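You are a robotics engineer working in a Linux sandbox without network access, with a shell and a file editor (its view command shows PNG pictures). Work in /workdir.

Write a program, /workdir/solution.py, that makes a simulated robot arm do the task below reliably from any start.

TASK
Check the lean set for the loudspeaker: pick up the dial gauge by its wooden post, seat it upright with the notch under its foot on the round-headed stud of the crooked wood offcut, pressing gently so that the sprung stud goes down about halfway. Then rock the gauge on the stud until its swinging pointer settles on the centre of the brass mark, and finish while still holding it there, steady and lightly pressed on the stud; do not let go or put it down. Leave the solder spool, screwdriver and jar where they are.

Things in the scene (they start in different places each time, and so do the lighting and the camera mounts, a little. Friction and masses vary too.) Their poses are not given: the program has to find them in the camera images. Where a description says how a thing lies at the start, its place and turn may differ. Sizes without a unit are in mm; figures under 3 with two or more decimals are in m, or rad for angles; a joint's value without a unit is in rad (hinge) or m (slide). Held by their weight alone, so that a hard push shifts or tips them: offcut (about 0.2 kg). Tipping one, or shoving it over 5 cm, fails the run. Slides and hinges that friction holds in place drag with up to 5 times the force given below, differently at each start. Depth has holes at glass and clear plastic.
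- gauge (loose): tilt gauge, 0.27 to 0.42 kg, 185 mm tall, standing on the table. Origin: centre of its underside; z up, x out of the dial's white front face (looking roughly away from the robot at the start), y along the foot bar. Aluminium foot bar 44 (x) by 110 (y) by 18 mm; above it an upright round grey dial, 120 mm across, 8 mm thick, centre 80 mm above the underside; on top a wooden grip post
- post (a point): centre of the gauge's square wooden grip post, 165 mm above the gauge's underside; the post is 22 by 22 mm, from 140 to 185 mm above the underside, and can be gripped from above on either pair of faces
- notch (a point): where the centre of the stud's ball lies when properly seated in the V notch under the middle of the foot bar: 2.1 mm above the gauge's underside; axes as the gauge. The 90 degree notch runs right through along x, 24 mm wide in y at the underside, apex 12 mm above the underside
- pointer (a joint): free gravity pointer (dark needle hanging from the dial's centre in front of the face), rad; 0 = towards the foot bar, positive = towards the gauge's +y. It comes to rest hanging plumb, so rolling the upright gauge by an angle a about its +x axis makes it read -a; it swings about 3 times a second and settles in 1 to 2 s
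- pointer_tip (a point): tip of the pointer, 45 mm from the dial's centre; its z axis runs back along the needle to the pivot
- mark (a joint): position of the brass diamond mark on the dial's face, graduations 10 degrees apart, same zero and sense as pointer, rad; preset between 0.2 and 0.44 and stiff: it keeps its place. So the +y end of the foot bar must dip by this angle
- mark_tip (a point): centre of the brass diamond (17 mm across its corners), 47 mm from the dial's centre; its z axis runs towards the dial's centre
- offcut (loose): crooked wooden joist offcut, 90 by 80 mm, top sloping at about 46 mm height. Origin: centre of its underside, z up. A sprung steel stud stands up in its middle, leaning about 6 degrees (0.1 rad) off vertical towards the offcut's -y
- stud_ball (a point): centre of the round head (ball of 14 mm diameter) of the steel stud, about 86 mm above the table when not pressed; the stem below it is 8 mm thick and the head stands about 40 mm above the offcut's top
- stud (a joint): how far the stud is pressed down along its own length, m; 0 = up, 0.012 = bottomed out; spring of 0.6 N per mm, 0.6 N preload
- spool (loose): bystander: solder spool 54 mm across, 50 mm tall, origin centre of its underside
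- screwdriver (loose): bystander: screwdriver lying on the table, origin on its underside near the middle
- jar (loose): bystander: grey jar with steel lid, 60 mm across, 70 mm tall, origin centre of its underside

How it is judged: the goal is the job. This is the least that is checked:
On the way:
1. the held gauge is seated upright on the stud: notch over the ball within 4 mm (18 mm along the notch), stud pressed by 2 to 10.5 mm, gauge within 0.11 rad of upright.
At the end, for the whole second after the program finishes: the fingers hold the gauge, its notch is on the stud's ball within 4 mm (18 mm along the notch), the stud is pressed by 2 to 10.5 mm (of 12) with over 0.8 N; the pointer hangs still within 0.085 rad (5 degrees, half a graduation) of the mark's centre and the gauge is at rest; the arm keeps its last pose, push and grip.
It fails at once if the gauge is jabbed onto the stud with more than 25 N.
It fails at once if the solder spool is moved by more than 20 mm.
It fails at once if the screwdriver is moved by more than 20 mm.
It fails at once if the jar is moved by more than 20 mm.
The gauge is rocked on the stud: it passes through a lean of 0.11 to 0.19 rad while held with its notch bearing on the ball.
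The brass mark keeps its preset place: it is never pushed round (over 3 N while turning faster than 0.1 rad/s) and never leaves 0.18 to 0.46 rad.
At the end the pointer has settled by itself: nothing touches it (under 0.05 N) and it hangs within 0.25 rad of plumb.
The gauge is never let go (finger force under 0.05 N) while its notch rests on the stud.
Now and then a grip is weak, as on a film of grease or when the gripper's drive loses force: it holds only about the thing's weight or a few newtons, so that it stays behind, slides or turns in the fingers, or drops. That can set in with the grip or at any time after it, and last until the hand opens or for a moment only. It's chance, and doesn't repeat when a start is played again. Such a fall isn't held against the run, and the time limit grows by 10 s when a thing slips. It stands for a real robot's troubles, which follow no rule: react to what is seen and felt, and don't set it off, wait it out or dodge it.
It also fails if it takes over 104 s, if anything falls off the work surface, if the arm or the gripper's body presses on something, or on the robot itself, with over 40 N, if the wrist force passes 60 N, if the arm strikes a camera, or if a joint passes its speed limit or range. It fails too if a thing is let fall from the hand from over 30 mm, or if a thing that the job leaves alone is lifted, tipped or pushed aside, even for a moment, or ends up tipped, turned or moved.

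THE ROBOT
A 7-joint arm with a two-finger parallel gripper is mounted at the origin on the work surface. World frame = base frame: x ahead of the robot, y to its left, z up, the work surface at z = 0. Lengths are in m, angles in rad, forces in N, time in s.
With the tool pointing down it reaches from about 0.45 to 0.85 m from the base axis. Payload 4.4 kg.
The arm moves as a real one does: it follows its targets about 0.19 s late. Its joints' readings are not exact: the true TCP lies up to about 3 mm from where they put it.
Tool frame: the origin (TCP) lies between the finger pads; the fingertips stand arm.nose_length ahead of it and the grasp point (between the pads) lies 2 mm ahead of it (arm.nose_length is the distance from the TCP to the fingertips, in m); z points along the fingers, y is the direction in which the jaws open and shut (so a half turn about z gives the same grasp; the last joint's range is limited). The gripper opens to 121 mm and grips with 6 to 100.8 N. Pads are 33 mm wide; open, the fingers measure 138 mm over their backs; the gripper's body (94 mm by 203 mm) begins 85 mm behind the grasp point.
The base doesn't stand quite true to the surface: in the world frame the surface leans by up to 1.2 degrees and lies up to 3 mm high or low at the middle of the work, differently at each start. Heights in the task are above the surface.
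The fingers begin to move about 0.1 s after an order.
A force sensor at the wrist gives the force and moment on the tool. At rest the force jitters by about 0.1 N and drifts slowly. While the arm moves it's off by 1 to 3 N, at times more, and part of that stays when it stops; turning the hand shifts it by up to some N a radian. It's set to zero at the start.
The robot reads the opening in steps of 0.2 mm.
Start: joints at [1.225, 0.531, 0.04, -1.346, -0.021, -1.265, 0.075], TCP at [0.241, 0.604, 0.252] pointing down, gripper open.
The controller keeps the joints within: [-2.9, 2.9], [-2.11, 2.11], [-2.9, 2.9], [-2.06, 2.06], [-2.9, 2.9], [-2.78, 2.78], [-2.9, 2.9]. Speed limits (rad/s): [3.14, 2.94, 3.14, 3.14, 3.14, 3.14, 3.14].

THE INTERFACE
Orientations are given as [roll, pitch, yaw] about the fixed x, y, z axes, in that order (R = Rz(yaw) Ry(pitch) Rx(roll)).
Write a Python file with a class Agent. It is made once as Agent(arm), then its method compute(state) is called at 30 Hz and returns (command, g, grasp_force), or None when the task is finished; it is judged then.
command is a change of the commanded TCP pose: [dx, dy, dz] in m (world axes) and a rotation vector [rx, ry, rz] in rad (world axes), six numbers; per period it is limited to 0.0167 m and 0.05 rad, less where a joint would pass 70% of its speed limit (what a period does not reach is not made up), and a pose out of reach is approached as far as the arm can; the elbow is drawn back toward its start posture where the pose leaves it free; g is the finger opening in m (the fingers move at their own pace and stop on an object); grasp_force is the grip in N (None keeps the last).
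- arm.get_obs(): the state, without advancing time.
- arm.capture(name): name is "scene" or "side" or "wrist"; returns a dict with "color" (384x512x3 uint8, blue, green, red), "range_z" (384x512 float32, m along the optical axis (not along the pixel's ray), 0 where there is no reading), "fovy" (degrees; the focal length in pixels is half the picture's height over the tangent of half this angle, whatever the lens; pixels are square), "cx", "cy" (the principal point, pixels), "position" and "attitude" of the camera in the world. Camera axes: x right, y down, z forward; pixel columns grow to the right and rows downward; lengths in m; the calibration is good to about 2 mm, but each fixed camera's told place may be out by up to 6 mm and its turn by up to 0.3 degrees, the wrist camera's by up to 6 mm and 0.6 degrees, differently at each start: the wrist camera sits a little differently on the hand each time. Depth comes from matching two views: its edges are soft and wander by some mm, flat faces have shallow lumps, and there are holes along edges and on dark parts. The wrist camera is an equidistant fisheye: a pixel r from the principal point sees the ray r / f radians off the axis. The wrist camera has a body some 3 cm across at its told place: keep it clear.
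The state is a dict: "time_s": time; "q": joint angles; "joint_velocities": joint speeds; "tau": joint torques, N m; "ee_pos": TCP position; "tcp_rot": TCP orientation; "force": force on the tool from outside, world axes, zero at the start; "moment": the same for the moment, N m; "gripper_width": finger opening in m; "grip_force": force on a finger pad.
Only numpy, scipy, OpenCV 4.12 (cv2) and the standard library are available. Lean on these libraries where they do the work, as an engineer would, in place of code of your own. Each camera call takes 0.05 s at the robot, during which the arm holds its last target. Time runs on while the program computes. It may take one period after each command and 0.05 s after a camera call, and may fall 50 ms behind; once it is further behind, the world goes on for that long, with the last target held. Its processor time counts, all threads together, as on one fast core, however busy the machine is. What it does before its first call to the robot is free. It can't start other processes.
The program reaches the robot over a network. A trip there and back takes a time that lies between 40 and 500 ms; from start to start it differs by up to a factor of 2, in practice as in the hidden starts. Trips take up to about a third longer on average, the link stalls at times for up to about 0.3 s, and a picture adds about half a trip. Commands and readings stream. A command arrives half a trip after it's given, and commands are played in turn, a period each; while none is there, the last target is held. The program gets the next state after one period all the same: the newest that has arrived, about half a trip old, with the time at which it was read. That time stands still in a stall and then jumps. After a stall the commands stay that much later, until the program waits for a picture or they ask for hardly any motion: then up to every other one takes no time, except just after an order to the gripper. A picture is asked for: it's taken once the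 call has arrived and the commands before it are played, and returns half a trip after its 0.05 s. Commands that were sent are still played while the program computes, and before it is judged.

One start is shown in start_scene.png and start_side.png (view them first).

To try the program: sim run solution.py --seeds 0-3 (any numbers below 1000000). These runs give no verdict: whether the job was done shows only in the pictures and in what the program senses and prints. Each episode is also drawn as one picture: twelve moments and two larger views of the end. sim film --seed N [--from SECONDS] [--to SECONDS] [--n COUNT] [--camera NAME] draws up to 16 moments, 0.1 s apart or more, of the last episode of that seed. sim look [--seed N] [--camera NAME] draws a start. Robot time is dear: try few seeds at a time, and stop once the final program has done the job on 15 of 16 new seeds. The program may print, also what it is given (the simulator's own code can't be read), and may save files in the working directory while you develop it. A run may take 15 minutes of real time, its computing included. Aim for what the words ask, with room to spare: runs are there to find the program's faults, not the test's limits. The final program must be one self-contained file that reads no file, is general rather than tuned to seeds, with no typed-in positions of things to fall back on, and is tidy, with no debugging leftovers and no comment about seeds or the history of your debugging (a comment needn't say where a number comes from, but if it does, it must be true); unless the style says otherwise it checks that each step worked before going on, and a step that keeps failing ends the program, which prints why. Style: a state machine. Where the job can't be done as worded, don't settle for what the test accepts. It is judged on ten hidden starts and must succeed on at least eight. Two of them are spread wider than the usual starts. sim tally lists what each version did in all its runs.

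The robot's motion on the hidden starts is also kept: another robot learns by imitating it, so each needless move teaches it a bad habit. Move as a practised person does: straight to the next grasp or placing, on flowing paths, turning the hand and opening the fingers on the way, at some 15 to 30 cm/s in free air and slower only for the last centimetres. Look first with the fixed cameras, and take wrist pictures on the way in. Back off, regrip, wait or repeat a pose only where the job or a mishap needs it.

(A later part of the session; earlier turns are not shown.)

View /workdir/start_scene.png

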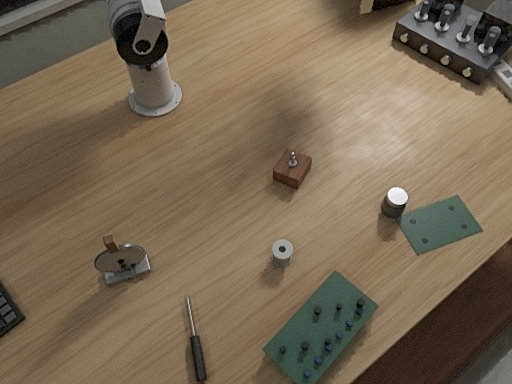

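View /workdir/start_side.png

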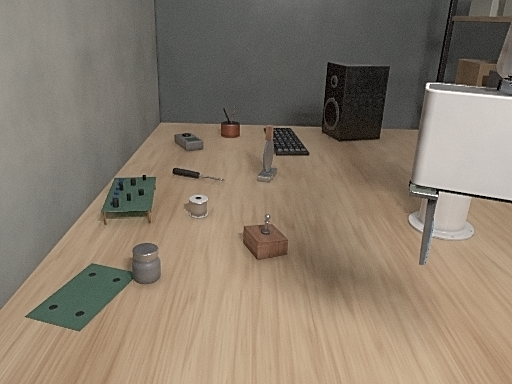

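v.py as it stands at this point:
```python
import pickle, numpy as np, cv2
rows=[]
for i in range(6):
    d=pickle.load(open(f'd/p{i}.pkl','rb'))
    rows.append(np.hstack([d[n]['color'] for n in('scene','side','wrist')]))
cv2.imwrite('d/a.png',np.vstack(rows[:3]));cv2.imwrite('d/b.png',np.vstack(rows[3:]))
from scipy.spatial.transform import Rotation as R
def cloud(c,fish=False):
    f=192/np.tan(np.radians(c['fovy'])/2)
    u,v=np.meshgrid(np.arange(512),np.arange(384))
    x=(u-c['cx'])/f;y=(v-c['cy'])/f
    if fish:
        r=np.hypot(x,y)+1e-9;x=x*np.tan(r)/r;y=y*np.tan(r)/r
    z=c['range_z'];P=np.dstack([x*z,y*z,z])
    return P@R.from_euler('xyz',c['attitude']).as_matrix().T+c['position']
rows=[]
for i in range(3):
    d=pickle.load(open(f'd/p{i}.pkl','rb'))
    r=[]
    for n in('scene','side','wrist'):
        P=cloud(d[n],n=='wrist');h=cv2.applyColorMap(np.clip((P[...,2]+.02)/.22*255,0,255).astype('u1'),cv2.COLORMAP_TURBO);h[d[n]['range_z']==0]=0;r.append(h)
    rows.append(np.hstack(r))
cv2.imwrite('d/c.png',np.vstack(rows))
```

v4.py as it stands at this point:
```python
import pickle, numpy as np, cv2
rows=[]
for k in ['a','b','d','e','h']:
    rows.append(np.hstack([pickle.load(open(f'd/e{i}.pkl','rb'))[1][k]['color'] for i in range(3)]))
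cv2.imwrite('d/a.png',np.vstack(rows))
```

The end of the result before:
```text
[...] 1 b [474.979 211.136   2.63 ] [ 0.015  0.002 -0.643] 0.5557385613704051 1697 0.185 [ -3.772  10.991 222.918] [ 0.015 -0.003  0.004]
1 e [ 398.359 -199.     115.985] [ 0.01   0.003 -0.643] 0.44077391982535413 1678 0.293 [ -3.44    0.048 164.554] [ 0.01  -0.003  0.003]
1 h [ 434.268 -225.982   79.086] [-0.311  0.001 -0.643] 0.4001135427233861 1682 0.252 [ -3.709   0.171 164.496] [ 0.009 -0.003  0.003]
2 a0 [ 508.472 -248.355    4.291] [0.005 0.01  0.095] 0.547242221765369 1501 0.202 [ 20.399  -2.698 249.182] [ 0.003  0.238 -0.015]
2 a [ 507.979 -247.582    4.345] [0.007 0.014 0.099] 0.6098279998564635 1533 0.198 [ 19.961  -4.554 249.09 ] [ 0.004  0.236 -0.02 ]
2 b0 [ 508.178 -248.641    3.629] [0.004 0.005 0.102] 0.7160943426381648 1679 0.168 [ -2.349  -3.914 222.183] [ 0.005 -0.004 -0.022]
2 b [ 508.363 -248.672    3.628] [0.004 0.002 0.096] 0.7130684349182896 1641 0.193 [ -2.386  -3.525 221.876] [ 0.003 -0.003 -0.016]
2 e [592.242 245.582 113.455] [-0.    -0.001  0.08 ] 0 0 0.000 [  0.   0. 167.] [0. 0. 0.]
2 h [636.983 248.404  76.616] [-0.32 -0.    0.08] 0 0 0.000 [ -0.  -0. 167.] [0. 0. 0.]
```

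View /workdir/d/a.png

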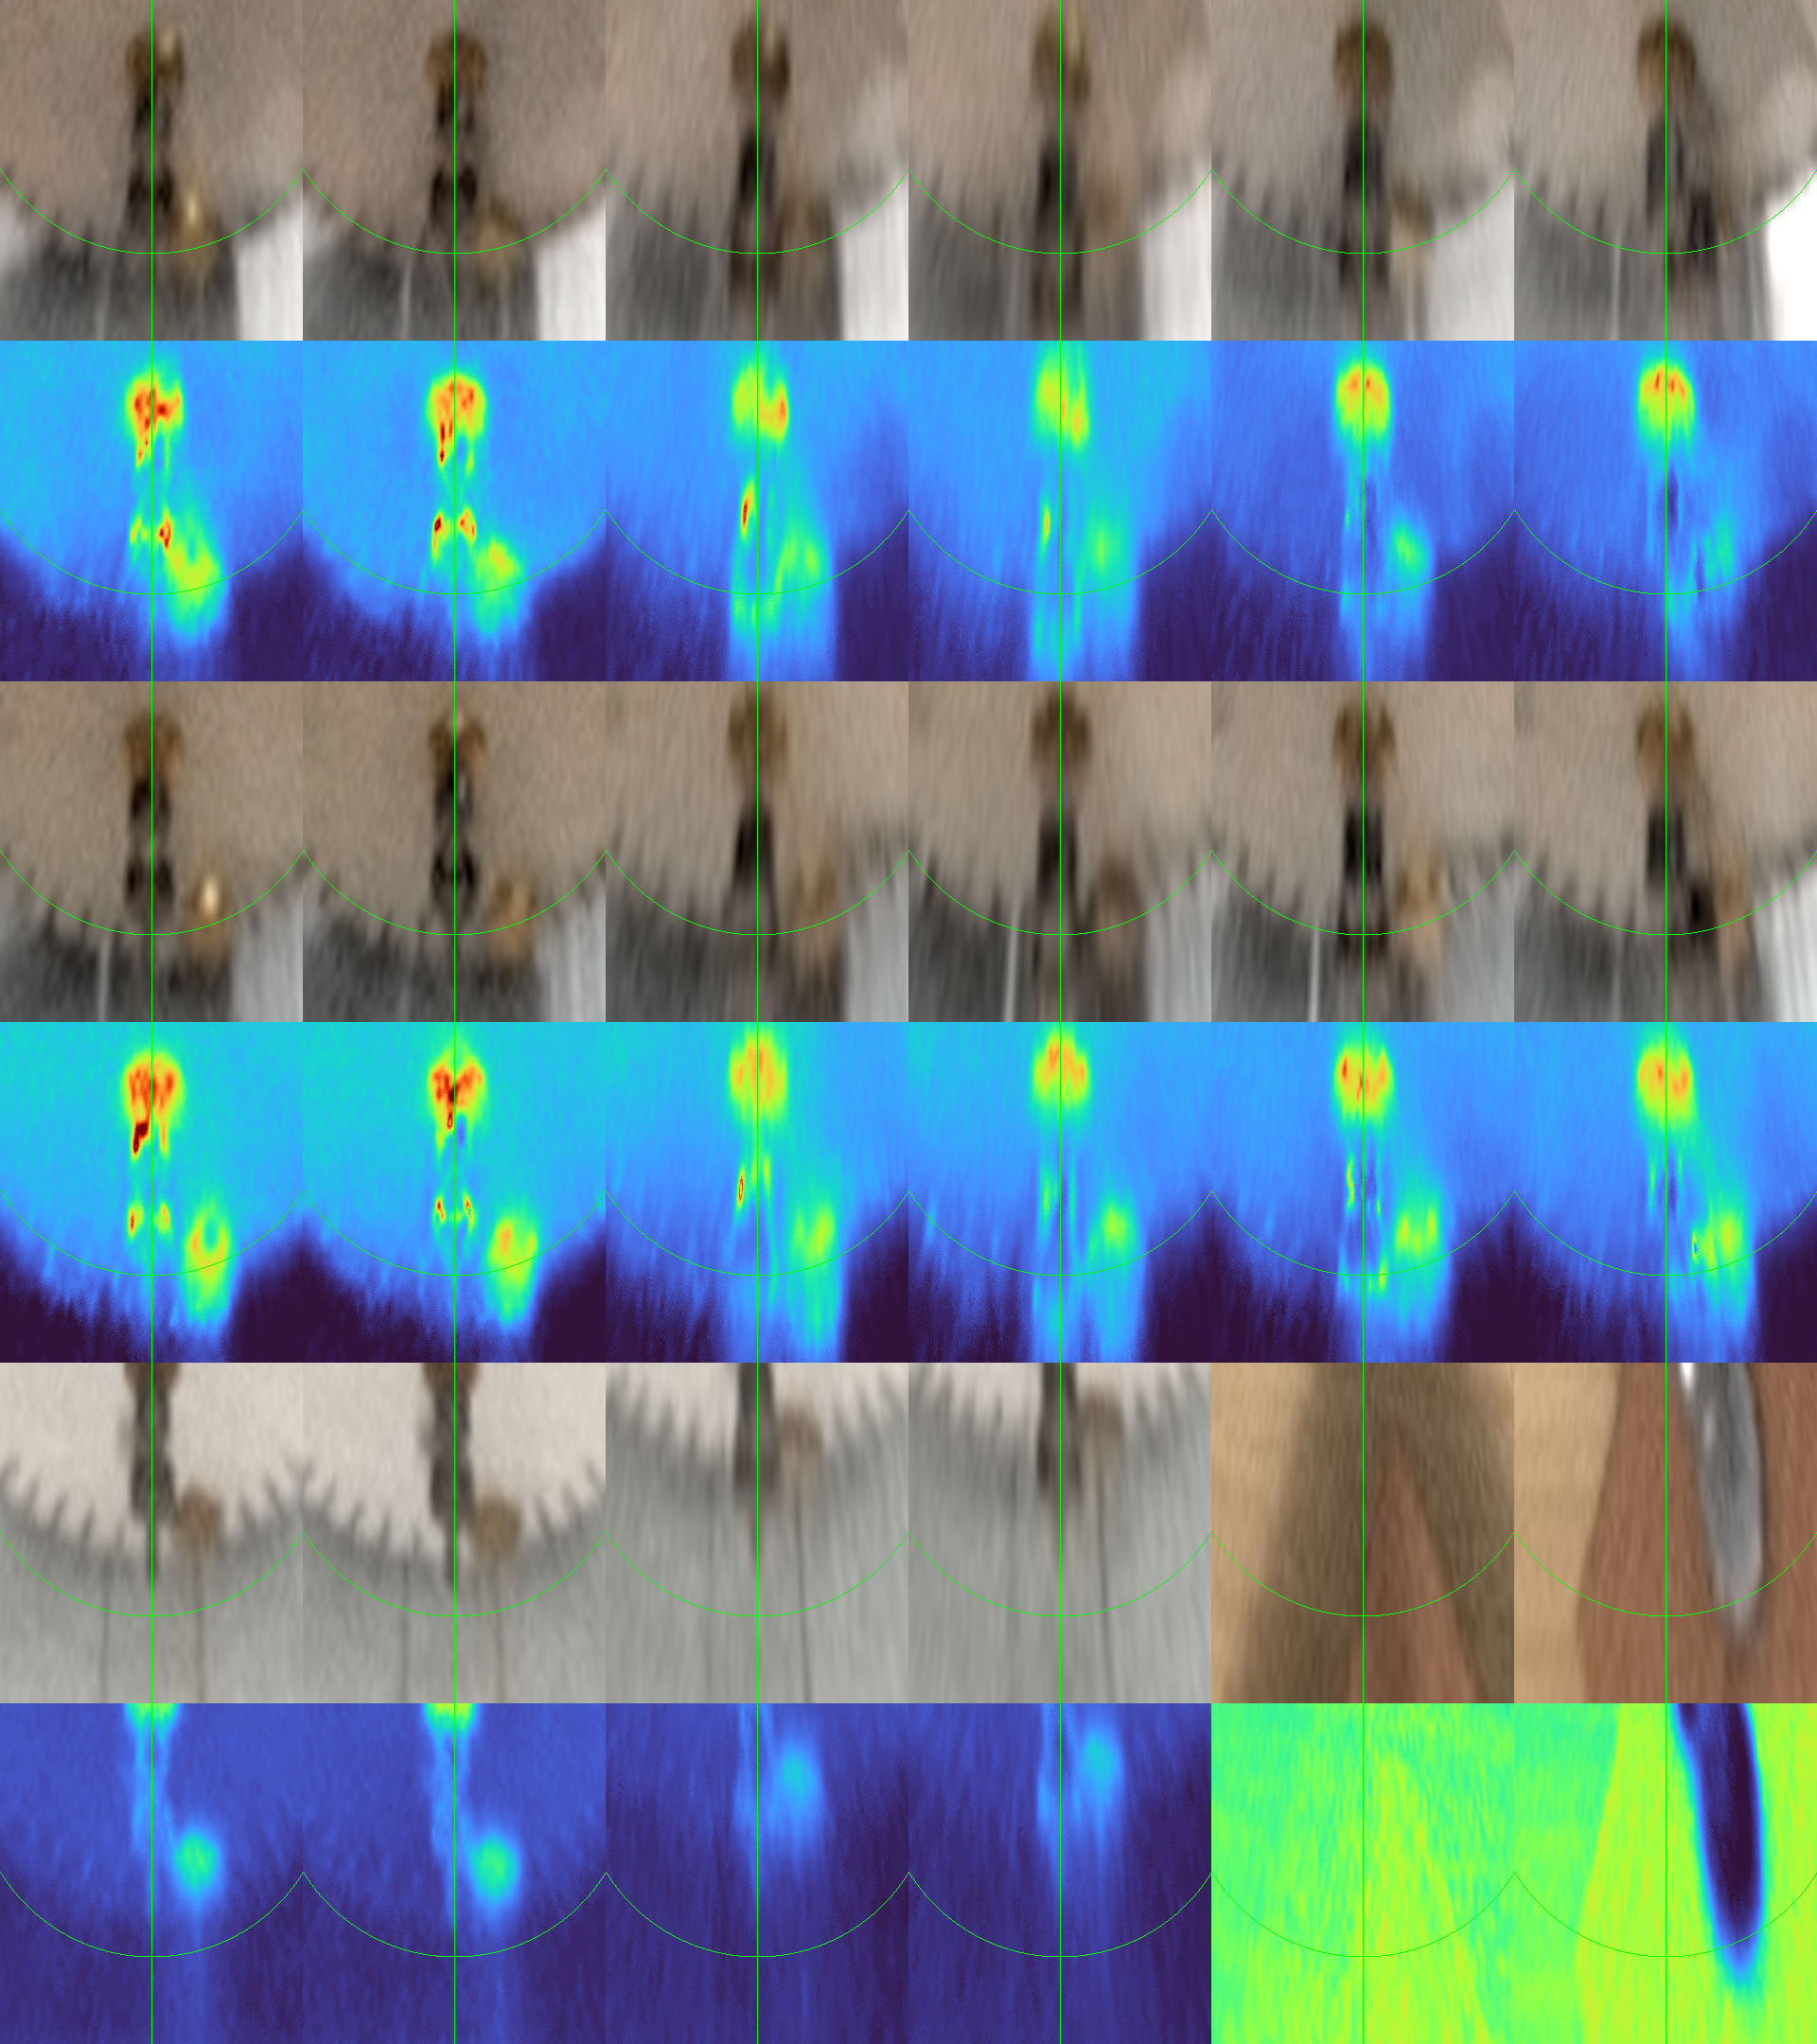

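```bash
cd /workdir; cat > solution.py <<'E'
"""Seat the tilt gauge on the sprung stud and rock it until the pointer meets the brass mark.

States: survey -> approach -> grasp -> carry -> aim -> seat -> rock -> verify.
After a slip: set_down (still in the fingers) or recover (left behind or dropped).
Each state is a generator that yields commands and returns the name of the next state.
Poses are 4x4 matrices in the world frame; units are m, rad, N and s.
"""
from collections import Counter, deque

import cv2
import numpy as np
from scipy import ndimage
from scipy.interpolate import BPoly
from scipy.spatial import cKDTree
from scipy.spatial.transform import Rotation

RATE = 30
X, Y, Z = np.eye(3)

# Gauge, in its own frame.
POST = np.array([0.0, 0.0, 0.165])
NOTCH = np.array([0.0, 0.0, 0.0021])
DIAL_HEIGHT, DIAL_RADIUS, FACE_X = 0.080, 0.060, 0.004
MARK_RADIUS, MARK_HALF_WIDTH, MARK_X = 0.047, 0.0085, 0.0055
BOB_RADIUS, BOB_X = 0.024, 0.0115
POST_WIDTH = 0.022

# Stud.
BALL_RADIUS, BALL_HEIGHT, BALL_OVER_WOOD = 0.007, 0.086, 0.040
PRELOAD, SPRING_RATE = 0.6, 600.0
PRESS = 0.006

# Hand: the pads' camera-side edge and rear end in the tool frame, and the wrist's reach.
PAD_EDGE_X, PAD_REAR_Z = 0.0155, -0.045
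HAND_LENGTH, WRIST_REACH = 0.41, 0.82
VIEW_PITCH = 0.25
OPENING, GRIP, SOFT_GRIP = 0.056, 70.0, 15.0

FAST, TURN_RATE = 0.27, 0.9
MAX_VISITS = 5


class Failure(Exception):
    """A step that cannot be completed."""


# ---------------------------------------------------------------- geometry

def pose(rotation, position):
    T = np.eye(4)
    T[:3, :3], T[:3, 3] = rotation, position
    return T


def pose_from_euler(angles, position):
    return pose(Rotation.from_euler("xyz", angles).as_matrix(), position)


def turn(rotvec):
    return Rotation.from_rotvec(rotvec).as_matrix()


def apply(T, points):
    return points @ T[:3, :3].T + T[:3, 3]


def inverse(T):
    return pose(T[:3, :3].T, -T[:3, :3].T @ T[:3, 3])


def shifted(T, offset):
    return pose(T[:3, :3], T[:3, 3] + offset)


def turn_between(A, B):
    return Rotation.from_matrix(B[:3, :3] @ A[:3, :3].T).as_rotvec()


def unit(v):
    return v / np.linalg.norm(v)


def upright(yaw, up):
    """Rotation with z along `up` and x heading along `yaw`."""
    y = unit(np.cross(up, [np.cos(yaw), np.sin(yaw), 0.0]))
    return np.column_stack([np.cross(y, up), y, up])


def heading(v):
    return np.arctan2(v[1], v[0])


def ease(u):
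    return u * u * (3 - 2 * u)


def curve(points):
    """Bezier curve of the control points, drawn in cylinder coordinates round the robot's base."""
    p = np.array(points)
    control = np.c_[np.hypot(p[:, 0], p[:, 1]), np.unwrap(np.arctan2(p[:, 1], p[:, 0])), p[:, 2]]
    r, angle, z = BPoly(control[:, None], [0, 1])(np.linspace(0, 1, 200)).T
    return np.c_[r * np.cos(angle), r * np.sin(angle), z]


def fit_plane(points, gates):
    """Coefficients of z = a x + b y + c, dropping outliers through ever tighter gates."""
    A = np.c_[points[:, :2], np.ones(len(points))]
    keep = np.ones(len(points), bool)
    for gate in gates:
        plane = np.linalg.lstsq(A[keep], points[keep, 2], rcond=None)[0]
        keep = abs(A @ plane - points[:, 2]) < gate
    return plane


def height_over(plane, points):
    return points[..., 2] - points[..., :2] @ plane[:2] - plane[2]


def plane_normal(plane):
    return unit(np.r_[-plane[:2], 1.0])


def densest(xy, radius):
    """The place where points crowd most within about `radius`."""
    cell = 0.004
    low = xy.min(0) - 2 * radius
    bins = [np.arange(a, b, cell) for a, b in zip(low, xy.max(0) + 2 * radius)]
    density = ndimage.gaussian_filter(np.histogram2d(*xy.T, bins)[0], radius / cell / 2)
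    return low + cell * (np.array(np.unravel_index(density.argmax(), density.shape)) + 0.5)


# ---------------------------------------------------------------- perception

class Picture:
    """A colour and depth picture, with each pixel's place in the world."""

    def __init__(self, shot, fisheye=False, correction=np.zeros(3)):
        self.colour = shot["color"].astype(np.float32)
        depth = shot["range_z"]
        rows, columns = depth.shape
        self.focal = rows / 2 / np.tan(np.radians(shot["fovy"]) / 2)
        self.centre = shot["cx"], shot["cy"]
        self.told = pose_from_euler(shot["attitude"], shot["position"])
        self.camera = self.told @ pose(np.eye(3), correction)
        self.eye = self.camera[:3, 3]
        x, y = np.meshgrid((np.arange(columns) - shot["cx"]) / self.focal,
                           (np.arange(rows) - shot["cy"]) / self.focal)
        if fisheye:
            angle = np.hypot(x, y) + 1e-9
            x, y = x * np.tan(angle) / angle, y * np.tan(angle) / angle
        self.valid = depth > 0
        self.points = apply(self.camera, np.dstack([x * depth, y * depth, depth]))

    def sample(self, points):
        """Colours that the fisheye camera sees towards a grid of world points."""
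        x, y, z = np.moveaxis(apply(inverse(self.camera), points), -1, 0)
        scale = self.focal * np.arctan2(np.hypot(x, y), z) / (np.hypot(x, y) + 1e-9)
        return cv2.remap(self.colour, np.float32(x * scale + self.centre[0]),
                         np.float32(y * scale + self.centre[1]), cv2.INTER_LINEAR)


def gauge_surface(step=0.0015):
    """Points and outward normals on the gauge's foot bar, post and dial."""
    points, normals = [], []

    def add(p, n):
        points.append(p.reshape(-1, 3))
        normals.append(np.broadcast_to(n, p.shape).reshape(-1, 3))

    def span(half):
        return np.arange(step / 2 - half, half, step)

    for height, half in ((0.009, (0.022, 0.055, 0.009)), (0.1625, (0.011, 0.011, 0.0225))):
        for axis in range(3):
            for side in (-1, 1):
                ticks = [[side * h] if i == axis else span(h) for i, h in enumerate(half)]
                add(np.stack(np.meshgrid(*ticks), -1) + height * Z, side * np.eye(3)[axis])
    for side in (-1, 1):
        face = np.stack(np.meshgrid([side * FACE_X], span(DIAL_RADIUS), span(DIAL_RADIUS)), -1)
        add(face[np.hypot(face[..., 1], face[..., 2]) < DIAL_RADIUS] + DIAL_HEIGHT * Z, side * X)
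    x, angle = np.meshgrid(span(FACE_X), np.arange(0, 2 * np.pi, step / DIAL_RADIUS))
    outward = np.dstack([0 * x, np.sin(angle), np.cos(angle)])
    add(x[..., None] * X + DIAL_RADIUS * outward + DIAL_HEIGHT * Z, outward)
    return np.vstack(points), np.vstack(normals)


SURFACE, SURFACE_NORMALS = gauge_surface()


def fit_gauge(points, eye, gauge):
    """Refine the gauge's pose by point-to-plane ICP on the faces that look towards the eye.

    Returns the pose and the area (m^2, as seen from the eye, per pixel's solid angle) is not used.
    """
    facing = np.sum((apply(inverse(gauge), eye) - SURFACE) * SURFACE_NORMALS, axis=1) > 0
    surface, normals = SURFACE[facing], SURFACE_NORMALS[facing]
    tree = cKDTree(surface)
    middle = 0.1 * Z
    points = points[np.all(abs(apply(inverse(gauge), points) - middle) < [0.06, 0.09, 0.14], axis=1)]
    thinned = points[::max(1, len(points) // 1500)]
    for gate in np.geomspace(0.025, 0.003, 14):
        local = apply(inverse(gauge), thinned)
        distance, nearest = tree.query(local, distance_upper_bound=gate)
        near = np.isfinite(distance)
        if near.sum() < 50:
            return gauge, 0
        local, normal = local[near], normals[nearest[near]]
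        error = np.sum((local - surface[nearest[near]]) * normal, axis=1)
        weight = 1 / (1 + (3 * distance[near] / gate) ** 2)
        J = np.c_[normal, np.cross(local - middle, normal) / 0.05]
        step = np.linalg.solve(J.T @ (J * weight[:, None]) + np.eye(6), J.T @ (weight * error))
        R = turn(step[3:] / 0.05)
        gauge = gauge @ pose(R, middle + step[:3] - R @ middle)
    distance = tree.query(apply(inverse(gauge), points), distance_upper_bound=0.002)[0]
    return gauge, int(np.isfinite(distance).sum())


class Overview:
    """What the fixed cameras see standing on the table, as (x, y, height above the table)."""

    def __init__(self, pictures):
        planes, points, wooden = [], [], []
        for picture in pictures:
            p = picture.points
            inside = picture.valid & (p[..., 0] > 0.22) & (p[..., 0] < 0.95) & (abs(p[..., 1]) < 0.55)
            p, colour = p[inside], picture.colour[inside]
            planes.append(fit_plane(p[abs(p[:, 2]) < 0.03][::7], (0.012, 0.006, 0.004, 0.003)))
            height = height_over(planes[-1], p)
            redness = colour[:, 2] / (colour[:, 1] + 1)
            raised = (height > 0.008) & (height < 0.2)
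            points.append(np.c_[p[raised, :2], height[raised]])
            wooden.append(redness[raised] > 1.04 * np.median(redness[abs(height) < 0.003]))
        self.table = np.mean(planes, axis=0)
        self.points, self.wooden = np.vstack(points), np.hstack(wooden)

    def between(self, low, high):
        return (self.points[:, 2] > low) & (self.points[:, 2] < high)

    def around(self, xy, radius):
        return np.linalg.norm(self.points[:, :2] - xy, axis=1) < radius

    def on_table(self, xy):
        return np.r_[xy, self.table @ np.r_[xy, 1.0]]

    def standing_gauge(self):
        """The gauge's pose from its post and the line of its dial, or None."""
        post = self.wooden & self.between(0.145, 0.195)
        if post.sum() < 15:
            return None
        xy = densest(self.points[post, :2], 0.02)
        dial = self.points[self.between(0.04, 0.135) & self.around(xy, 0.065), :2] - xy
        if len(dial) < 100:
            return None
        yaws = heading(xy) / 2 + np.arange(-np.pi / 2, np.pi / 2, 0.02)
        across = dial @ [np.cos(yaws), np.sin(yaws)]
        votes = [np.exp(-((across - x) / 0.004) ** 2).sum(0) for x in np.linspace(-0.008, 0.008, 5)]
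        yaw = yaws[np.max(votes, axis=0).argmax()]
        return pose(upright(yaw, plane_normal(self.table)), self.on_table(xy))

    def stud_ball(self, gauge):
        """The ball's rough place, over the middle of the offcut's top, or None."""
        top = self.wooden & self.between(0.034, 0.06) & ~self.around(gauge[:2, 3], 0.06)
        if top.sum() < 100:
            return None
        return self.on_table(densest(self.points[top, :2], 0.06)) + BALL_HEIGHT * Z

    def free_spot(self, xy, own):
        """The nearest place with room to stand the gauge; what stood at `own` was the gauge itself."""
        others = cKDTree(self.points[self.between(0.015, 0.2) & ~self.around(own, 0.07), :2])
        ticks = np.arange(-0.2, 0.201, 0.02)
        spots = xy + np.stack(np.meshgrid(ticks, ticks), -1).reshape(-1, 2)
        reach = np.linalg.norm(spots, axis=1)
        crowded = others.query_ball_point(spots, 0.08, return_length=True) > 60
        cost = np.linalg.norm(spots - xy, axis=1) + crowded + ((reach < 0.44) | (reach > 0.74))
        return spots[cost.argmin()]


def camera_offset(picture, hand, opening):
    """How far the wrist camera sits from its told place (camera axes), judged by the open pads."""
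    p = apply(inverse(hand), picture.points[picture.valid])
    x, y, z = p.T
    fingers = (z > -0.035) & (z < 0) & (abs(abs(y) - opening / 2) < 0.02) & (abs(x) < 0.03)
    edge = np.percentile(x[fingers], 85)
    inner = (x < edge - 0.004) & (x > edge - 0.016)
    left, right = (np.median(y[fingers & inner & (side * y > 0)]) for side in (-1, 1))
    middle = (left + right) / 2
    into_pad = abs(y - middle) - (right - left) / 2
    rear = inner & (into_pad > 0.0008) & (into_pad < 0.0022) & (abs(z - PAD_REAR_Z) < 0.012)
    error = np.array([edge - PAD_EDGE_X, middle, np.median(z[rear]) - PAD_REAR_Z])
    return picture.told[:3, :3].T @ hand[:3, :3] @ -np.clip(np.nan_to_num(error), -0.008, 0.008)


def dial_view(picture, gauge, x):
    """The lower dial seen square on, in the plane `x`: sideways and downward offsets, and colours."""
    y, down = np.meshgrid(np.linspace(-0.034, 0.034, 137), np.linspace(-0.012, 0.066, 157))
    grid = np.dstack([np.full_like(y, x), y, DIAL_HEIGHT - down])
    return y, down, picture.sample(apply(gauge, grid))


def read_mark(picture, gauge):
    """Angle of the brass diamond: where the dial is yellower than its mirror image. None if unclear."""
    y, down, colour = dial_view(picture, gauge, MARK_X)
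    brightness = colour.sum(2)
    yellow = (brightness - 3 * colour[..., 0]) / (brightness + 0.5 * np.median(brightness))
    clear = (y > 0.007) & (down > 0.022)
    excess, y, down = (yellow - yellow[:, ::-1])[clear], y[clear], down[clear]
    angles = np.arange(0.14, 0.5, 0.005)
    a = angles[:, None]
    scores = []
    for drop in np.linspace(-0.008, 0.008, 7):
        dy, dz = y - MARK_RADIUS * np.sin(a), down - drop - MARK_RADIUS * np.cos(a)
        diamond = np.clip(1.6 * (1 - np.hypot(dy, dz / 1.3) / MARK_HALF_WIDTH), 0, 1)
        scores.append(diamond @ excess / np.linalg.norm(diamond, axis=1))
    score = np.max(scores, axis=0) / np.linalg.norm(excess)
    best = score.argmax()
    return angles[best] if score[best] > 0.4 and 0 < best < len(angles) - 1 else None


def read_pointer(picture, gauge):
    """Angle of the pointer, from the dark bob on its needle. None if unclear."""
    y, down, colour = dial_view(picture, gauge, BOB_X)
    red = colour[..., 2]
    dark = np.clip(1 - red / np.median(red[down < 0.02]), 0, 0.6)
    angles = np.arange(-0.1, 0.6, 0.005)
    a = angles[:, None, None]
    bob = np.hypot(y - BOB_RADIUS * np.sin(a), down - BOB_RADIUS * np.cos(a)) < 0.006
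    score = ndimage.gaussian_filter1d((bob * dark).sum((1, 2)) / bob.sum((1, 2)), 3)
    return angles[score.argmax()] if score.max() > 0.2 else None


def offcut_top(picture, gauge, ball):
    """Mask of the pixels on the offcut's top that lie clear of the held gauge."""
    offset = picture.points - ball
    ahead = apply(inverse(gauge), picture.points)[..., 0] > 0.024
    radius = np.linalg.norm(offset[..., :2], axis=-1)
    return (picture.valid & ahead & (radius > 0.014) & (radius < 0.04)
            & (abs(offset[..., 2] + BALL_OVER_WOOD) < 0.018))


def find_ball(picture, gauge, guess):
    """Centre of the stud's ball and the plane of the offcut's top, or None."""
    top = offcut_top(picture, gauge, guess)
    if top.sum() < 200:
        return None
    plane = fit_plane(picture.points[top], (0.005, 0.003, 0.002))
    height = height_over(plane, picture.points)
    near = np.linalg.norm(picture.points[..., :2] - guess[:2], axis=-1) < 0.03
    ahead = apply(inverse(gauge), picture.points)[..., 0] > 0.024
    raised = picture.valid & near & ahead & (height > 0.028) & (height < 0.055)
    blobs, count = ndimage.label(ndimage.binary_opening(raised, np.ones((2, 2))))
    if count == 0:
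        return None
    head = blobs == np.bincount(blobs[blobs > 0]).argmax()
    if head.sum() < 40:
        return None
    rays = picture.points[head] - picture.eye
    ranges = np.linalg.norm(rays, axis=1)
    direction = unit(np.mean(rays / ranges[:, None], axis=0))
    off_centre = np.linalg.norm(np.cross(rays, direction), axis=1)
    cap = off_centre < 0.5 * BALL_RADIUS
    if not cap.any():
        return None
    distance = np.median(ranges[cap] + np.sqrt(BALL_RADIUS ** 2 - off_centre[cap] ** 2))
    ball = picture.eye + distance * direction
    plane = fit_plane(picture.points[offcut_top(picture, gauge, ball)], (0.005, 0.003, 0.002))
    return (ball, plane) if abs(height_over(plane, ball) - BALL_OVER_WOOD) < 0.008 else None


# ---------------------------------------------------------------- the state machine

class Agent:
    def __init__(self, arm):
        self.arm = arm
        self.history = deque(maxlen=10 * RATE)   # the latest states
        self.target = None                       # commanded TCP pose
        self.opening, self.grip = OPENING, GRIP
        self.gauge = None                        # the gauge's pose while it stands
        self.held = None                         # its pose in the tool frame while held
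        self.mark_readings = []
        self.lean = 0.0                          # commanded dip of the foot bar's +y end
        self.machine = self.run()

    def compute(self, state):
        self.history.append(state)
        if self.target is None:
            self.target = self.hand
        command = next(self.machine, None)
        return None if command is None else (command, self.opening, self.grip)

    def run(self):
        visits = Counter()
        state = "survey"
        try:
            while state != "done":
                visits[state] += 1
                if visits[state] > MAX_VISITS:
                    raise Failure(f"'{state}' was tried {MAX_VISITS} times without success")
                state = yield from getattr(self, state)()
        except Failure as failure:
            self.say(f"giving up: {failure}")

    def say(self, text):
        print(f"{self.history[-1]['time_s']:5.1f} s  {text}")

    # ------------------------------------------------------------ sensing

    @property
    def hand(self):
        state = self.history[-1]
        return pose_from_euler(state["tcp_rot"], state["ee_pos"])

    def recent(self, key, count):
        return np.median([state[key] for state in list(self.history)[-count:]], axis=0)

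    def grip_lost(self):
        return self.history[-1]["gripper_width"] < 0.6 * POST_WIDTH

    def grip_weak(self):
        return self.grip_lost() or self.recent("grip_force", 3) < 0.4 * GRIP

    def overview(self):
        return Overview([Picture(self.arm.capture(name)) for name in ("scene", "side")])

    def wrist_picture(self):
        """A wrist picture and the hand's pose at the moment it was taken."""
        picture = Picture(self.arm.capture("wrist"), fisheye=True, correction=self.camera_correction)
        self.history.append(self.arm.get_obs())
        return picture, picture.told @ inverse(self.camera_mount)

    def locate(self, picture, hand, guesses):
        """The gauge's pose in a wrist picture, from the first guess that fits, or None."""
        points = picture.points[picture.valid]
        x, y, z = apply(inverse(hand), points).T
        beside_post = abs(y) > self.history[-1]["gripper_width"] / 2 - 0.002
        own = (z < PAD_REAR_Z + 0.005) | ((z < 0.02) & (abs(x) < 0.02) & beside_post)
        points = points[~own]
        points = points[height_over(self.table, points) > 0.008]
        for guess in guesses:
            gauge, matched = fit_gauge(points, picture.eye, guess)
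            if matched > 2000:
                return gauge
        return None

    def look_at_held(self):
        """Update the gauge's pose in the hand. Returns the picture and its world pose (None if gone)."""
        picture, hand = self.wrist_picture()
        expected = hand @ self.held
        gauge = self.locate(picture, hand, [shifted(expected, -drop * Z) for drop in (0, 0.015, 0.03)])
        if gauge is None or self.grip_lost():
            return picture, None
        self.held = inverse(hand) @ gauge
        return picture, gauge

    def slide(self):
        """How far the post has slid out of the fingers."""
        return apply(self.held, POST)[2]

    def note_mark(self, picture, gauge):
        angle = read_mark(picture, gauge)
        if angle is not None:
            self.mark_readings.append(angle)

    # ------------------------------------------------------------ motion

    def step_to(self, target):
        command = np.r_[target[:3, 3] - self.target[:3, 3], turn_between(self.target, target)]
        self.target = target
        return command

    def hold(self, seconds):
        for _ in range(round(seconds * RATE)):
            yield np.zeros(6)

    def move(self, goal, via=(), speed=FAST, landing=None, turn_from=0.0, abort=None):
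        """Move along a curve bent towards `via`; `landing` is the (length, speed) of a slow last stretch.

        The hand turns after the share `turn_from` of the way. Returns False if `abort` cut the move short.
        """
        start = self.target
        path = curve([start[:3, 3], *via, goal[:3, 3]])
        rotvec = turn_between(start, goal)
        s = np.r_[0, np.cumsum(np.linalg.norm(np.diff(path, axis=0), axis=1) + 1e-7)]
        left = s[-1] - s
        limit = np.minimum(speed, np.sqrt(2 * 0.5 * np.minimum(s, left)))
        if landing:
            limit = np.minimum(limit, np.sqrt(landing[1] ** 2 + 2 * 0.3 * np.maximum(left - landing[0], 0)))
        times = np.r_[0, np.cumsum(2 * np.diff(s) / (limit[1:] + limit[:-1]))]
        turning = 1.5 * np.linalg.norm(rotvec) / TURN_RATE / (1 - turn_from)
        count = int(max(times[-1], turning) * RATE) + 2
        clock = np.arange(1, count + 1) / count
        for u, t in zip(clock, clock * times[-1]):
            if abort and abort():
                return False
            position = [np.interp(t, times, axis) for axis in path.T]
            share = ease(max(u - turn_from, 0) / (1 - turn_from))
            yield self.step_to(pose(turn(share * rotvec) @ start[:3, :3], position))
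        return True

    def settle(self):
        """Wait for the arm to reach its target; if it comes to rest elsewhere, go on from there."""
        for _ in range(2 * RATE):
            if (np.linalg.norm(self.hand[:3, 3] - self.target[:3, 3]) < 0.003
                    and np.linalg.norm(turn_between(self.hand, self.target)) < 0.01):
                return
            yield np.zeros(6)
        self.target = self.hand

    def hand_for(self, notch, lean=0.0):
        """The hand's pose that puts the held gauge's notch at `notch`, leaning by `lean`."""
        R = self.seat_rotation @ turn(-lean * X)
        return pose(R, notch - R @ NOTCH) @ inverse(self.held)

    def grasp_pose(self):
        """Jaws on the post's side faces, the hand pitched so that its camera sees the dial's face."""
        reach = max(np.linalg.norm(self.gauge[:2, 3]), np.linalg.norm(self.ball[:2]))
        pitch = np.clip((WRIST_REACH - reach) / HAND_LENGTH, 0.05, VIEW_PITCH)
        return self.gauge @ pose(turn(pitch * Y) @ turn(np.pi * X), POST)

    def stud_force(self):
        return (self.recent("force", 7) - self.free_force) @ self.up

    # ------------------------------------------------------------ states

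    def survey(self):
        """Find the gauge and the offcut with the fixed cameras and calibrate the wrist camera."""
        self.scene = self.overview()
        self.table = self.scene.table.copy()
        self.gauge = self.scene.standing_gauge()
        self.ball = None if self.gauge is None else self.scene.stud_ball(self.gauge)
        if self.ball is None:
            self.say("the fixed cameras did not show both the gauge and the offcut")
            yield from self.hold(0.1)
            return "survey"
        self.first_place = self.gauge[:2, 3]
        picture = Picture(self.arm.capture("wrist"), fisheye=True)
        self.camera_mount = inverse(self.hand) @ picture.told
        self.camera_correction = camera_offset(picture, self.hand, self.history[-1]["gripper_width"])
        return "approach"

    def approach(self):
        """Come to just above the post; refine the gauge's pose and read the mark from there."""
        grasp = self.grasp_pose()
        view = shifted(grasp, -0.065 * grasp[:3, 2])
        self.opening, self.grip = OPENING, GRIP
        start, end = self.target[:3, 3], view[:3, 3]
        clear = end[2] + min(0.03, 0.3 * np.linalg.norm((end - start)[:2]))
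        yield from self.move(view, via=[np.r_[start[:2], max(start[2], clear)], np.r_[end[:2], clear]])
        picture, hand = self.wrist_picture()
        gauge = self.locate(picture, hand, [self.gauge])
        if gauge is None or gauge[2, 2] < np.cos(0.1):
            self.say("the gauge is not standing where it was expected")
            return "recover"
        self.gauge, self.up = gauge, gauge[:3, 2]
        rise = height_over(self.table, gauge[:3, 3])
        self.table[2] += rise
        self.ball = self.ball + rise * Z
        self.note_mark(picture, gauge)
        yield from self.settle()
        return "grasp"

    def grasp(self):
        """Slide the jaws down over the post and close them."""
        grasp = self.grasp_pose()
        yield from self.move(grasp, via=[grasp[:3, 3] - 0.04 * grasp[:3, 2]], speed=0.15, landing=(0.004, 0.04))
        yield from self.hold(0.1)
        self.opening = 0.0
        self.held = inverse(grasp) @ self.gauge
        for _ in range(2 * RATE):
            yield np.zeros(6)
            if not self.grip_weak() and abs(self.recent("gripper_width", 3) - POST_WIDTH) < 0.003:
                return "carry"
        self.say("the fingers did not close firmly on the post")
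        return "recover"

    def carry(self):
        """Lift the gauge and bring it to just short of the stud, where the wrist camera sees both."""
        self.seat_rotation = upright(heading(self.ball) + 0.12, self.up)
        hover = self.hand_for(self.ball - 0.04 * self.seat_rotation[:, 0] + 0.028 * self.up)
        start, end = self.target[:3, 3], hover[:3, 3]
        top = np.r_[start[:2], end[2] + 0.01]
        via = [(start + top) / 2, top, top, (top + end) / 2, end + 0.005 * Z]
        if (yield from self.move(hover, via, turn_from=0.2, abort=self.grip_weak)):
            return "aim"
        self.say("the grip gave way while carrying")
        return "recover" if self.grip_lost() else "set_down"

    def aim(self):
        """Measure the notch and the ball in one picture, so that the camera's errors cancel."""
        picture, gauge = self.look_at_held()
        if gauge is None:
            self.say("the gauge is no longer in the fingers")
            return "recover"
        if self.slide() > 0.024:
            self.say("the post has all but slid out of the fingers")
            return "set_down"
        self.note_mark(picture, gauge)
        found = find_ball(picture, gauge, self.ball)
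        yield from self.settle()
        if found is None or not self.mark_readings:
            self.say("no clear view of the ball" if found is None else "no clear view of the mark")
            yield from self.move(shifted(self.target, 0.004 * self.up - 0.012 * self.seat_rotation[:, 0]))
            return "aim"
        self.ball, self.wood = found
        self.stud_axis = plane_normal(self.wood)
        self.pivot = self.ball - PRESS * self.stud_axis
        return "seat"

    def seat(self):
        """Lower the notch onto the ball and press the stud halfway; check by the spring's force."""
        seated = self.hand_for(self.pivot)
        above = self.hand_for(self.ball + 0.022 * self.up)[:3, 3]
        start = self.target[:3, 3]
        via = [np.r_[start[:2], max(start[2], above[2])], above, above, self.hand_for(self.ball)[:3, 3]]
        self.free_force = self.recent("force", 3)
        self.history = deque([self.history[-1]], self.history.maxlen)
        landed = yield from self.move(seated, via, speed=0.1, landing=(0.014, 0.016),
                                      abort=lambda: self.grip_lost() or self.stud_force() > 10)
        yield from self.settle()
        yield from self.hold(0.4)
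        if self.grip_lost():
            self.say("the gauge slipped out while being seated")
            return "recover"
        # The sensor's zero is best taken on the slow stretch just before the touch.
        free = [s["force"] for s in self.history if 0.001 < s["ee_pos"][2] - seated[2, 3] - PRESS < 0.008]
        if len(free) >= 5:
            self.free_force = np.median(free, axis=0)
        felt = (self.stud_force() - PRELOAD) / SPRING_RATE
        moved = (self.ball - apply(self.hand @ self.held, NOTCH)) @ self.stud_axis
        self.say(f"stud pressed by {1000 * moved:.1f} mm by position, {1000 * felt:.1f} mm by force")
        if landed and abs(felt - PRESS) < 0.003:
            self.pivot = self.pivot + ((felt + moved) / 2 - PRESS) * self.stud_axis
            self.lean, self.wanted_lean = 0.0, np.median(self.mark_readings)
            return "rock"
        return "lift_off"

    def lift_off(self):
        """Take the gauge off the stud, to aim afresh."""
        self.say("the gauge is not seated as it should be; lifting it off")
        hover = self.hand_for(self.ball - 0.04 * self.seat_rotation[:, 0] + 0.035 * self.up)
        above = self.hand_for(self.ball + 0.04 * self.up)[:3, 3]
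        yield from self.move(hover, [above, above], speed=0.1)
        return "aim"

    def rock(self):
        """Roll the gauge about the ball to the wanted lean, smoothly, so that the pointer hardly swings."""
        first, last = self.lean, self.wanted_lean
        mismatch = inverse(self.hand_for(self.pivot, first)) @ self.target
        twist = Rotation.from_matrix(mismatch[:3, :3]).as_rotvec()
        count = round((0.7 + 3.3 * abs(last - first)) * RATE)
        for i in range(1, count + 1):
            if self.grip_lost():
                self.say("the gauge slipped out while being rocked")
                return "recover"
            u = ease(i / count)
            self.lean = first + u * (last - first)
            fading = pose(turn((1 - u) * twist), (1 - u) * mismatch[:3, 3])
            yield self.step_to(self.hand_for(self.pivot, self.lean) @ fading)
        yield from self.hold(0.7)
        return "verify"

    def verify(self):
        """Check the pointer against the mark, and the stud's travel by sight and by force."""
        picture, gauge = self.look_at_held()
        if gauge is None:
            self.say("the gauge is no longer in the fingers")
            return "recover"
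        yield from self.hold(0.2)
        notch = apply(gauge, NOTCH)
        wood = picture.points[offcut_top(picture, gauge, self.ball)]
        wood_rise = np.median(height_over(self.wood, wood)) if len(wood) > 50 else 0.0
        press = (self.ball - notch) @ self.stud_axis + wood_rise
        aside = (self.ball - notch) @ self.seat_rotation[:, 1]
        force = self.stud_force()
        mark = np.median(self.mark_readings)
        lean = -np.arcsin(gauge[:3, 1] @ self.up)
        pointer = read_pointer(picture, gauge)
        if pointer is None or abs(pointer - lean) > 0.1:
            self.say("the pointer is not legible; going by the gauge's lean")
            pointer = lean
        self.say(f"mark {mark:.3f}, pointer {pointer:.3f}, lean {lean:.3f} rad; "
                 f"stud pressed by {1000 * press:.1f} mm with {force:.1f} N")
        if abs(aside) > 0.008 or (force < 1.0 and press > 0.004):
            return "lift_off"
        miss = mark - (pointer + lean) / 2
        if abs(miss) < 0.03 and abs(press - PRESS) < 0.002:
            self.say("holding the gauge on the stud with the pointer on the mark")
            return "done"
        self.pivot = notch + (press - PRESS) * self.stud_axis
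        self.lean, self.wanted_lean = lean, lean + miss
        return "rock"

    def set_down(self):
        """Stand a slipping gauge on a free patch of the table, to grip it afresh."""
        gauge = self.target @ self.held
        xy = self.scene.free_spot(gauge[:2, 3], self.first_place)
        rotation = upright(heading(gauge[:3, 0]), self.up)
        self.gauge = pose(rotation, np.r_[xy, self.table @ np.r_[xy, 1.0]])
        # Stop short by as much as the post can slide, so that the foot cannot strike the table.
        gap = np.clip(height_over(self.table, gauge[:3, 3]), 0, 0.032 - self.slide())
        low = shifted(self.gauge, gap * Z) @ inverse(self.held)
        yield from self.move(low, via=[np.r_[low[:2, 3], self.target[2, 3]]], abort=self.grip_lost)
        _, gauge = self.look_at_held()
        if gauge is not None:
            if not self.grip_weak() and self.slide() < 0.008:
                self.say("the grip is firm again")
                return "carry"
            self.gauge[:2, 3] = gauge[:2, 3]
            self.grip = SOFT_GRIP
            yield from self.move(self.gauge @ inverse(self.held), speed=0.06)
            yield from self.hold(0.2)
            self.opening = OPENING
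            yield from self.hold(0.4)
            return "approach"
        return "recover"

    def recover(self):
        """Open the hand, draw it clear and find the gauge again."""
        self.opening = OPENING
        yield from self.hold(0.3)
        rise = max(0.27 - height_over(self.table, self.target[:3, 3]), 0)
        yield from self.move(shifted(self.target, rise * Z))
        yield from self.settle()
        scene = self.overview()
        self.gauge = scene.standing_gauge()
        if self.gauge is None:
            raise Failure("the gauge is no longer standing")
        return "approach"
E
cat > mkdev.py <<'E'
import sys
src=open('solution.py').read()
src+='''

import pickle, os, time as _t
_A=Agent
class _Arm:
    def __init__(s,arm,o): s.arm=arm;s.o=o;s.nose_length=arm.nose_length
    def get_obs(s): return s.arm.get_obs()
    def capture(s,n):
        c=s.arm.capture(n);s.o._pics.append((n,c,s.o.machine.gi_frame.f_locals.get('state'),s.o.history[-1]));return c
class Agent(_A):
    def __init__(s,arm):
        s._pics=[];s._log=[];s._fits=[];_A.__init__(s,_Arm(arm,s))
    def locate(s,p,h,g):
        r=_A.locate(s,p,h,g);s._fits.append((len(s._pics)-1,h,g[0],r));return r
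    def compute(s,st):
        r=_A.compute(s,st)
        s._log.append((st,s.target.copy(),s.machine.gi_frame.f_locals.get('state') if s.machine.gi_frame else 'end'))
        if r is None:
            k=abs(int(s._pics[0][1]['position'][0]*1e6))%100000
            print('dump',k,'marks',np.round(s.mark_readings,3),'cam',np.round(s.camera_correction*1000,1))
            pickle.dump(dict(pics=s._pics,log=s._log,fits=s._fits,v={a:b for a,b in s.__dict__.items() if isinstance(b,(np.ndarray,list,float)) and a[0]!='_'}),open(f'd/r{k}.pkl','wb'))
        return r
'''
if len(sys.argv)>1: src+=open(sys.argv[1]).read()
open('dev.py','w').write(src)
E
cat > t1.py <<'E'
from solution import *
import pickle,time
np.set_printoptions(precision=3,suppress=True,linewidth=200)
for i in range(6):
    d=pickle.load(open(f'd/p{i}.pkl','rb'));t=time.time()
    o=Overview([Picture(d['scene']),Picture(d['side'])]);g=o.standing_gauge();b=o.stud_ball(g)
    h=pose_from_euler(d['st']['tcp_rot'],d['st']['ee_pos'])
    print(g[:3,3],heading(g[:,0]),b,(o.wooden&o.between(.145,.195)).sum(),(o.wooden&o.between(.034,.06)).sum(),camera_offset(Picture(d['wrist'],True),h,.1212)*1000,o.free_spot(b[:2],g[:2,3]),time.time()-t)
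for i in range(3):
    p=pickle.load(open(f'd/e{i}.pkl','rb'))[1];post,yaw,o,pl=p['est']
    for k in('a0','a','b0','b','e','h')[:6 if i<2 else 4]:
        c=p[k];pic=Picture(c,True);P=pic.points[pic.valid];h=pose_from_euler(c['st']['tcp_rot'],c['st']['ee_pos'])
        g=pose(upright(yaw,Z),np.r_[post,pl@np.r_[post,1]]) if k[0] in'ab' else h@pose(turn(np.pi*X),.167*Z)
        x,y,z=apply(inverse(h),P).T;P=P[~((z<-.04)|((z<.02)&(abs(x)<.02)&(abs(y)>c['st']['gripper_width']/2-.002)))];P=P[height_over(pl,P)>.008]
        t=time.time();g,n=fit_gauge(P,pic.eye,g);t1=time.time();m=read_mark(pic,g);t2=time.time()
        print(i,k,g[:3,3]*1000,Rotation.from_matrix(g[:3,:3]).as_euler('xyz'),n,m,read_pointer(pic,g),'%.2f %.2f %.2f'%(t1-t,t2-t1,time.time()-t2),find_ball(pic,g,np.r_[o,.09]) if k=='e' else'')
E
python3 t1.py
```

```text
[ 0.484  0.218 -0.002] -0.6395972347926081 [ 0.437 -0.218  0.076] 256 1027 [-1.497 -4.2   -1.984] [ 0.537 -0.178] 0.27510809898376465
[ 0.461 -0.132 -0.004] -0.1499286508275473 [0.522 0.129 0.083] 178 1231 [-0.655 -0.741  2.647] [0.642 0.129] 0.32093000411987305
[0.64  0.281 0.008] -0.22386745192227758 [ 0.581 -0.079  0.089] 314 1216 [-2.114 -4.044  0.36 ] [0.541 0.041] 0.1592576503753662
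[ 0.51  -0.252 -0.002] 0.099752894749096 [0.629 0.266 0.082] 222 1532 [ 3.681 -2.999  0.308] [0.589 0.386] 0.1859130859375
[ 0.567 -0.122 -0.004] -0.35685214397715 [0.595 0.116 0.086] 204 1360 [-1.929  4.378 -0.546] [0.475 0.116] 0.18904328346252441
[0.558 0.307 0.003] -0.35925749994242256 [ 0.466 -0.199  0.091] 334 1177 [-0.722  1.991 -3.634] [ 0.546 -0.119] 0.17208123207092285
0 a0 [640.507 275.967   9.753] [ 0.026 -0.001 -0.227] 6068 0.2450000000000001 0.005000000000000088 0.08 0.10 0.20 
0 a [640.545 276.834   9.748] [ 0.026  0.    -0.229] 6195 0.2350000000000001 -0.03999999999999995 0.09 0.10 0.11 
0 b0 [639.802 276.396   8.818] [ 0.024 -0.    -0.227] 4853 0.2550000000000001 -0.03499999999999995 0.09 0.10 0.11 
0 b [639.562 276.272   8.716] [ 0.023  0.003 -0.226] 4662 0.2600000000000001 -0.009999999999999926 0.09 0.09 0.13 
0 e [536.608 -82.277 122.098] [ 0.023  0.001 -0.189] 6920 0.2500000000000001 -0.02499999999999994 0.17 0.10 0.14 (array([ 0.576, -0.089,  0.09 ]), array([-0.066,  0.102,  0.097]))
0 h [581.291 -89.283  84.378] [-0.298  0.003 -0.19 ] 6932 0.3400000000000002 0.29000000000000037 0.14 0.11 0.11 
1 a0 [475.426 211.208   4.191] [ 0.012  0.003 -0.636] 6066 0.30500000000000016 -0.029999999999999943 0.09 0.11 0.16 
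1 a [475.311 211.065   4.036] [ 0.011  0.003 -0.635] 6045 0.31500000000000017 -0.01499999999999993 0.08 0.08 0.10 
1 b0 [474.898 211.116   2.7  ] [ 0.011  0.004 -0.644] 4746 0.3300000000000002 0.16500000000000023 0.08 0.09 0.18 
1 b [474.957 211.072   2.618] [ 0.014  0.002 -0.642] 4577 0.30500000000000016 0.3150000000000004 0.08 0.12 0.16 
1 e [ 398.277 -199.132  116.047] [ 0.009  0.003 -0.643] 6595 0.31500000000000017 -0.04499999999999996 0.07 0.11 0.16 (array([ 0.417, -0.23 ,  0.082]), array([0.086, 0.048, 0.016]))
1 h [ 434.336 -225.929   78.996] [-0.312  0.001 -0.643] 6651 0.3500000000000002 0.26000000000000034 0.16 0.10 0.11 
2 a0 [ 499.883 -249.419    4.271] [0.004 0.016 0.095] 5887 0.28000000000000014 0.035000000000000114 0.10 0.12 0.13 
2 a [ 499.557 -248.456    4.305] [0.005 0.018 0.1  ] 6058 0.2600000000000001 -0.009999999999999926 0.13 0.10 0.16 
2 b0 [ 499.531 -248.933    3.743] [0.004 0.013 0.101] 4901 0.2650000000000001 -0.03499999999999995 0.07 0.08 0.09 
2 b [ 499.311 -249.176    3.605] [0.003 0.015 0.097] 4759 0.28000000000000014 -0.029999999999999943 0.08 0.07 0.10
```

```bash
cd /workdir; python3 - <<'E'
s=open('solution.py').read()
s=s.replace("""        self.points, self.wooden = np.vstack(points), np.hstack(wooden)
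""","""        self.points, self.wooden = np.vstack(points), np.hstack(wooden)
        self.from_above = np.arange(len(self.points)) < len(points[0])
""")
s=s.replace("""        if top.sum() < 100:
            return None
        return self.on_table(""","""        if (top & self.from_above).sum() > 300:
            top &= self.from_above
        if top.sum() < 100:
            return None
        return self.on_table(""")
s=s.replace("Returns the pose and the area (m^2, as seen from the eye, per pixel's solid angle) is not used.","Returns the pose and the number of points that lie on the fitted surface.")
s=s.replace("np.linspace(-0.034, 0.034, 137), np.linspace(-0.012, 0.066, 157)","np.linspace(-0.034, 0.034, 137), np.linspace(-0.012, 0.066, 53)")
open('solution.py','w').write(s)
E
python3 mkdev.py; sim run dev.py --seeds 0-3
```

```text
seed 0: ran (26.8 s, 0.06 s of it while the program computed)
  peaks (forces smoothed over 0.04 s; joint_speed as a share of its limit): {'wrist_N': 4.7, 'joint_speed': 0.16}
  printed:
     12.3 s  stud pressed by 5.1 mm by position, 6.8 mm by force
     15.4 s  mark 0.248, pointer 0.155, lean 0.239 rad; stud pressed by 7.9 mm with 4.5 N
     17.8 s  the pointer is not legible; going by the gauge's lean
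     17.8 s  mark 0.248, pointer 0.295, lean 0.295 rad; stud pressed by 4.8 mm with 2.8 N
     20.2 s  mark 0.248, pointer 0.165, lean 0.249 rad; stud pressed by 5.3 mm with 3.2 N
     22.7 s  the pointer is not legible; going by the gauge's lean
     22.7 s  mark 0.248, pointer 0.291, lean 0.291 rad; stud pressed by 5.4 mm with 3.0 N
     25.1 s  mark 0.248, pointer 0.165, lean 0.247 rad; stud pressed by 5.3 mm with 3.0 N
     25.1 s  giving up: 'rock' was tried 5 times without success
    dump 24059 marks [0.25  0.245] cam [-2.1 -4.   0.4]
seed 1: ran (20.34 s)
  peaks (forces smoothed over 0.04 s; joint_speed as a share of its limit): {'wrist_N': 4.36, 'joint_speed': 0.15}
  printed:
     15.2 s  stud pressed by 5.3 mm by position, 4.7 mm by force
     18.5 s  mark 0.270, pointer 0.240, lean 0.271 rad; stud pressed by 6.3 mm with 4.6 N
     18.5 s  holding the gauge on the stud with the pointer on the mark
    dump 44573 marks [0.275 0.265] cam [ 3.7 -3.   0.3]
seed 2: ran (19.48 s, 0.05 s of it while the program computed)
  peaks (forces smoothed over 0.04 s; joint_speed as a share of its limit): {'wrist_N': 5.0, 'joint_speed': 0.2}
  printed:
     12.3 s  stud pressed by 5.7 mm by position, 6.6 mm by force
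     15.6 s  mark 0.313, pointer 0.250, lean 0.313 rad; stud pressed by 5.8 mm with 5.2 N
     17.8 s  mark 0.313, pointer 0.300, lean 0.344 rad; stud pressed by 5.5 mm with 4.8 N
     17.8 s  holding the gauge on the stud with the pointer on the mark
    dump 39015 marks [0.31  0.315] cam [-1.5 -4.2 -2. ]
seed 3: ran (19.87 s)
  peaks (forces smoothed over 0.04 s; joint_speed as a share of its limit): {'wrist_N': 4.08, 'joint_speed': 0.16}
  printed:
     12.3 s  stud pressed by 5.2 mm by position, 4.4 mm by force
     16.0 s  mark 0.423, pointer 0.350, lean 0.426 rad; stud pressed by 4.7 mm with 3.6 N
     18.2 s  mark 0.423, pointer 0.385, lean 0.459 rad; stud pressed by 5.1 mm with 3.7 N
     18.2 s  holding the gauge on the stud with the pointer on the mark
    dump 19819 marks [0.425 0.42 ] cam [-0.7 -0.7  2.6]
seed 0 drawn, picture: /workdir/pics/film_13_0.png
seed 1 drawn, picture: /workdir/pics/film_13_1.png
seed 2 drawn, picture: /workdir/pics/film_13_2.png
seed 3 drawn, picture: /workdir/pics/film_13_3.png
4 run
```

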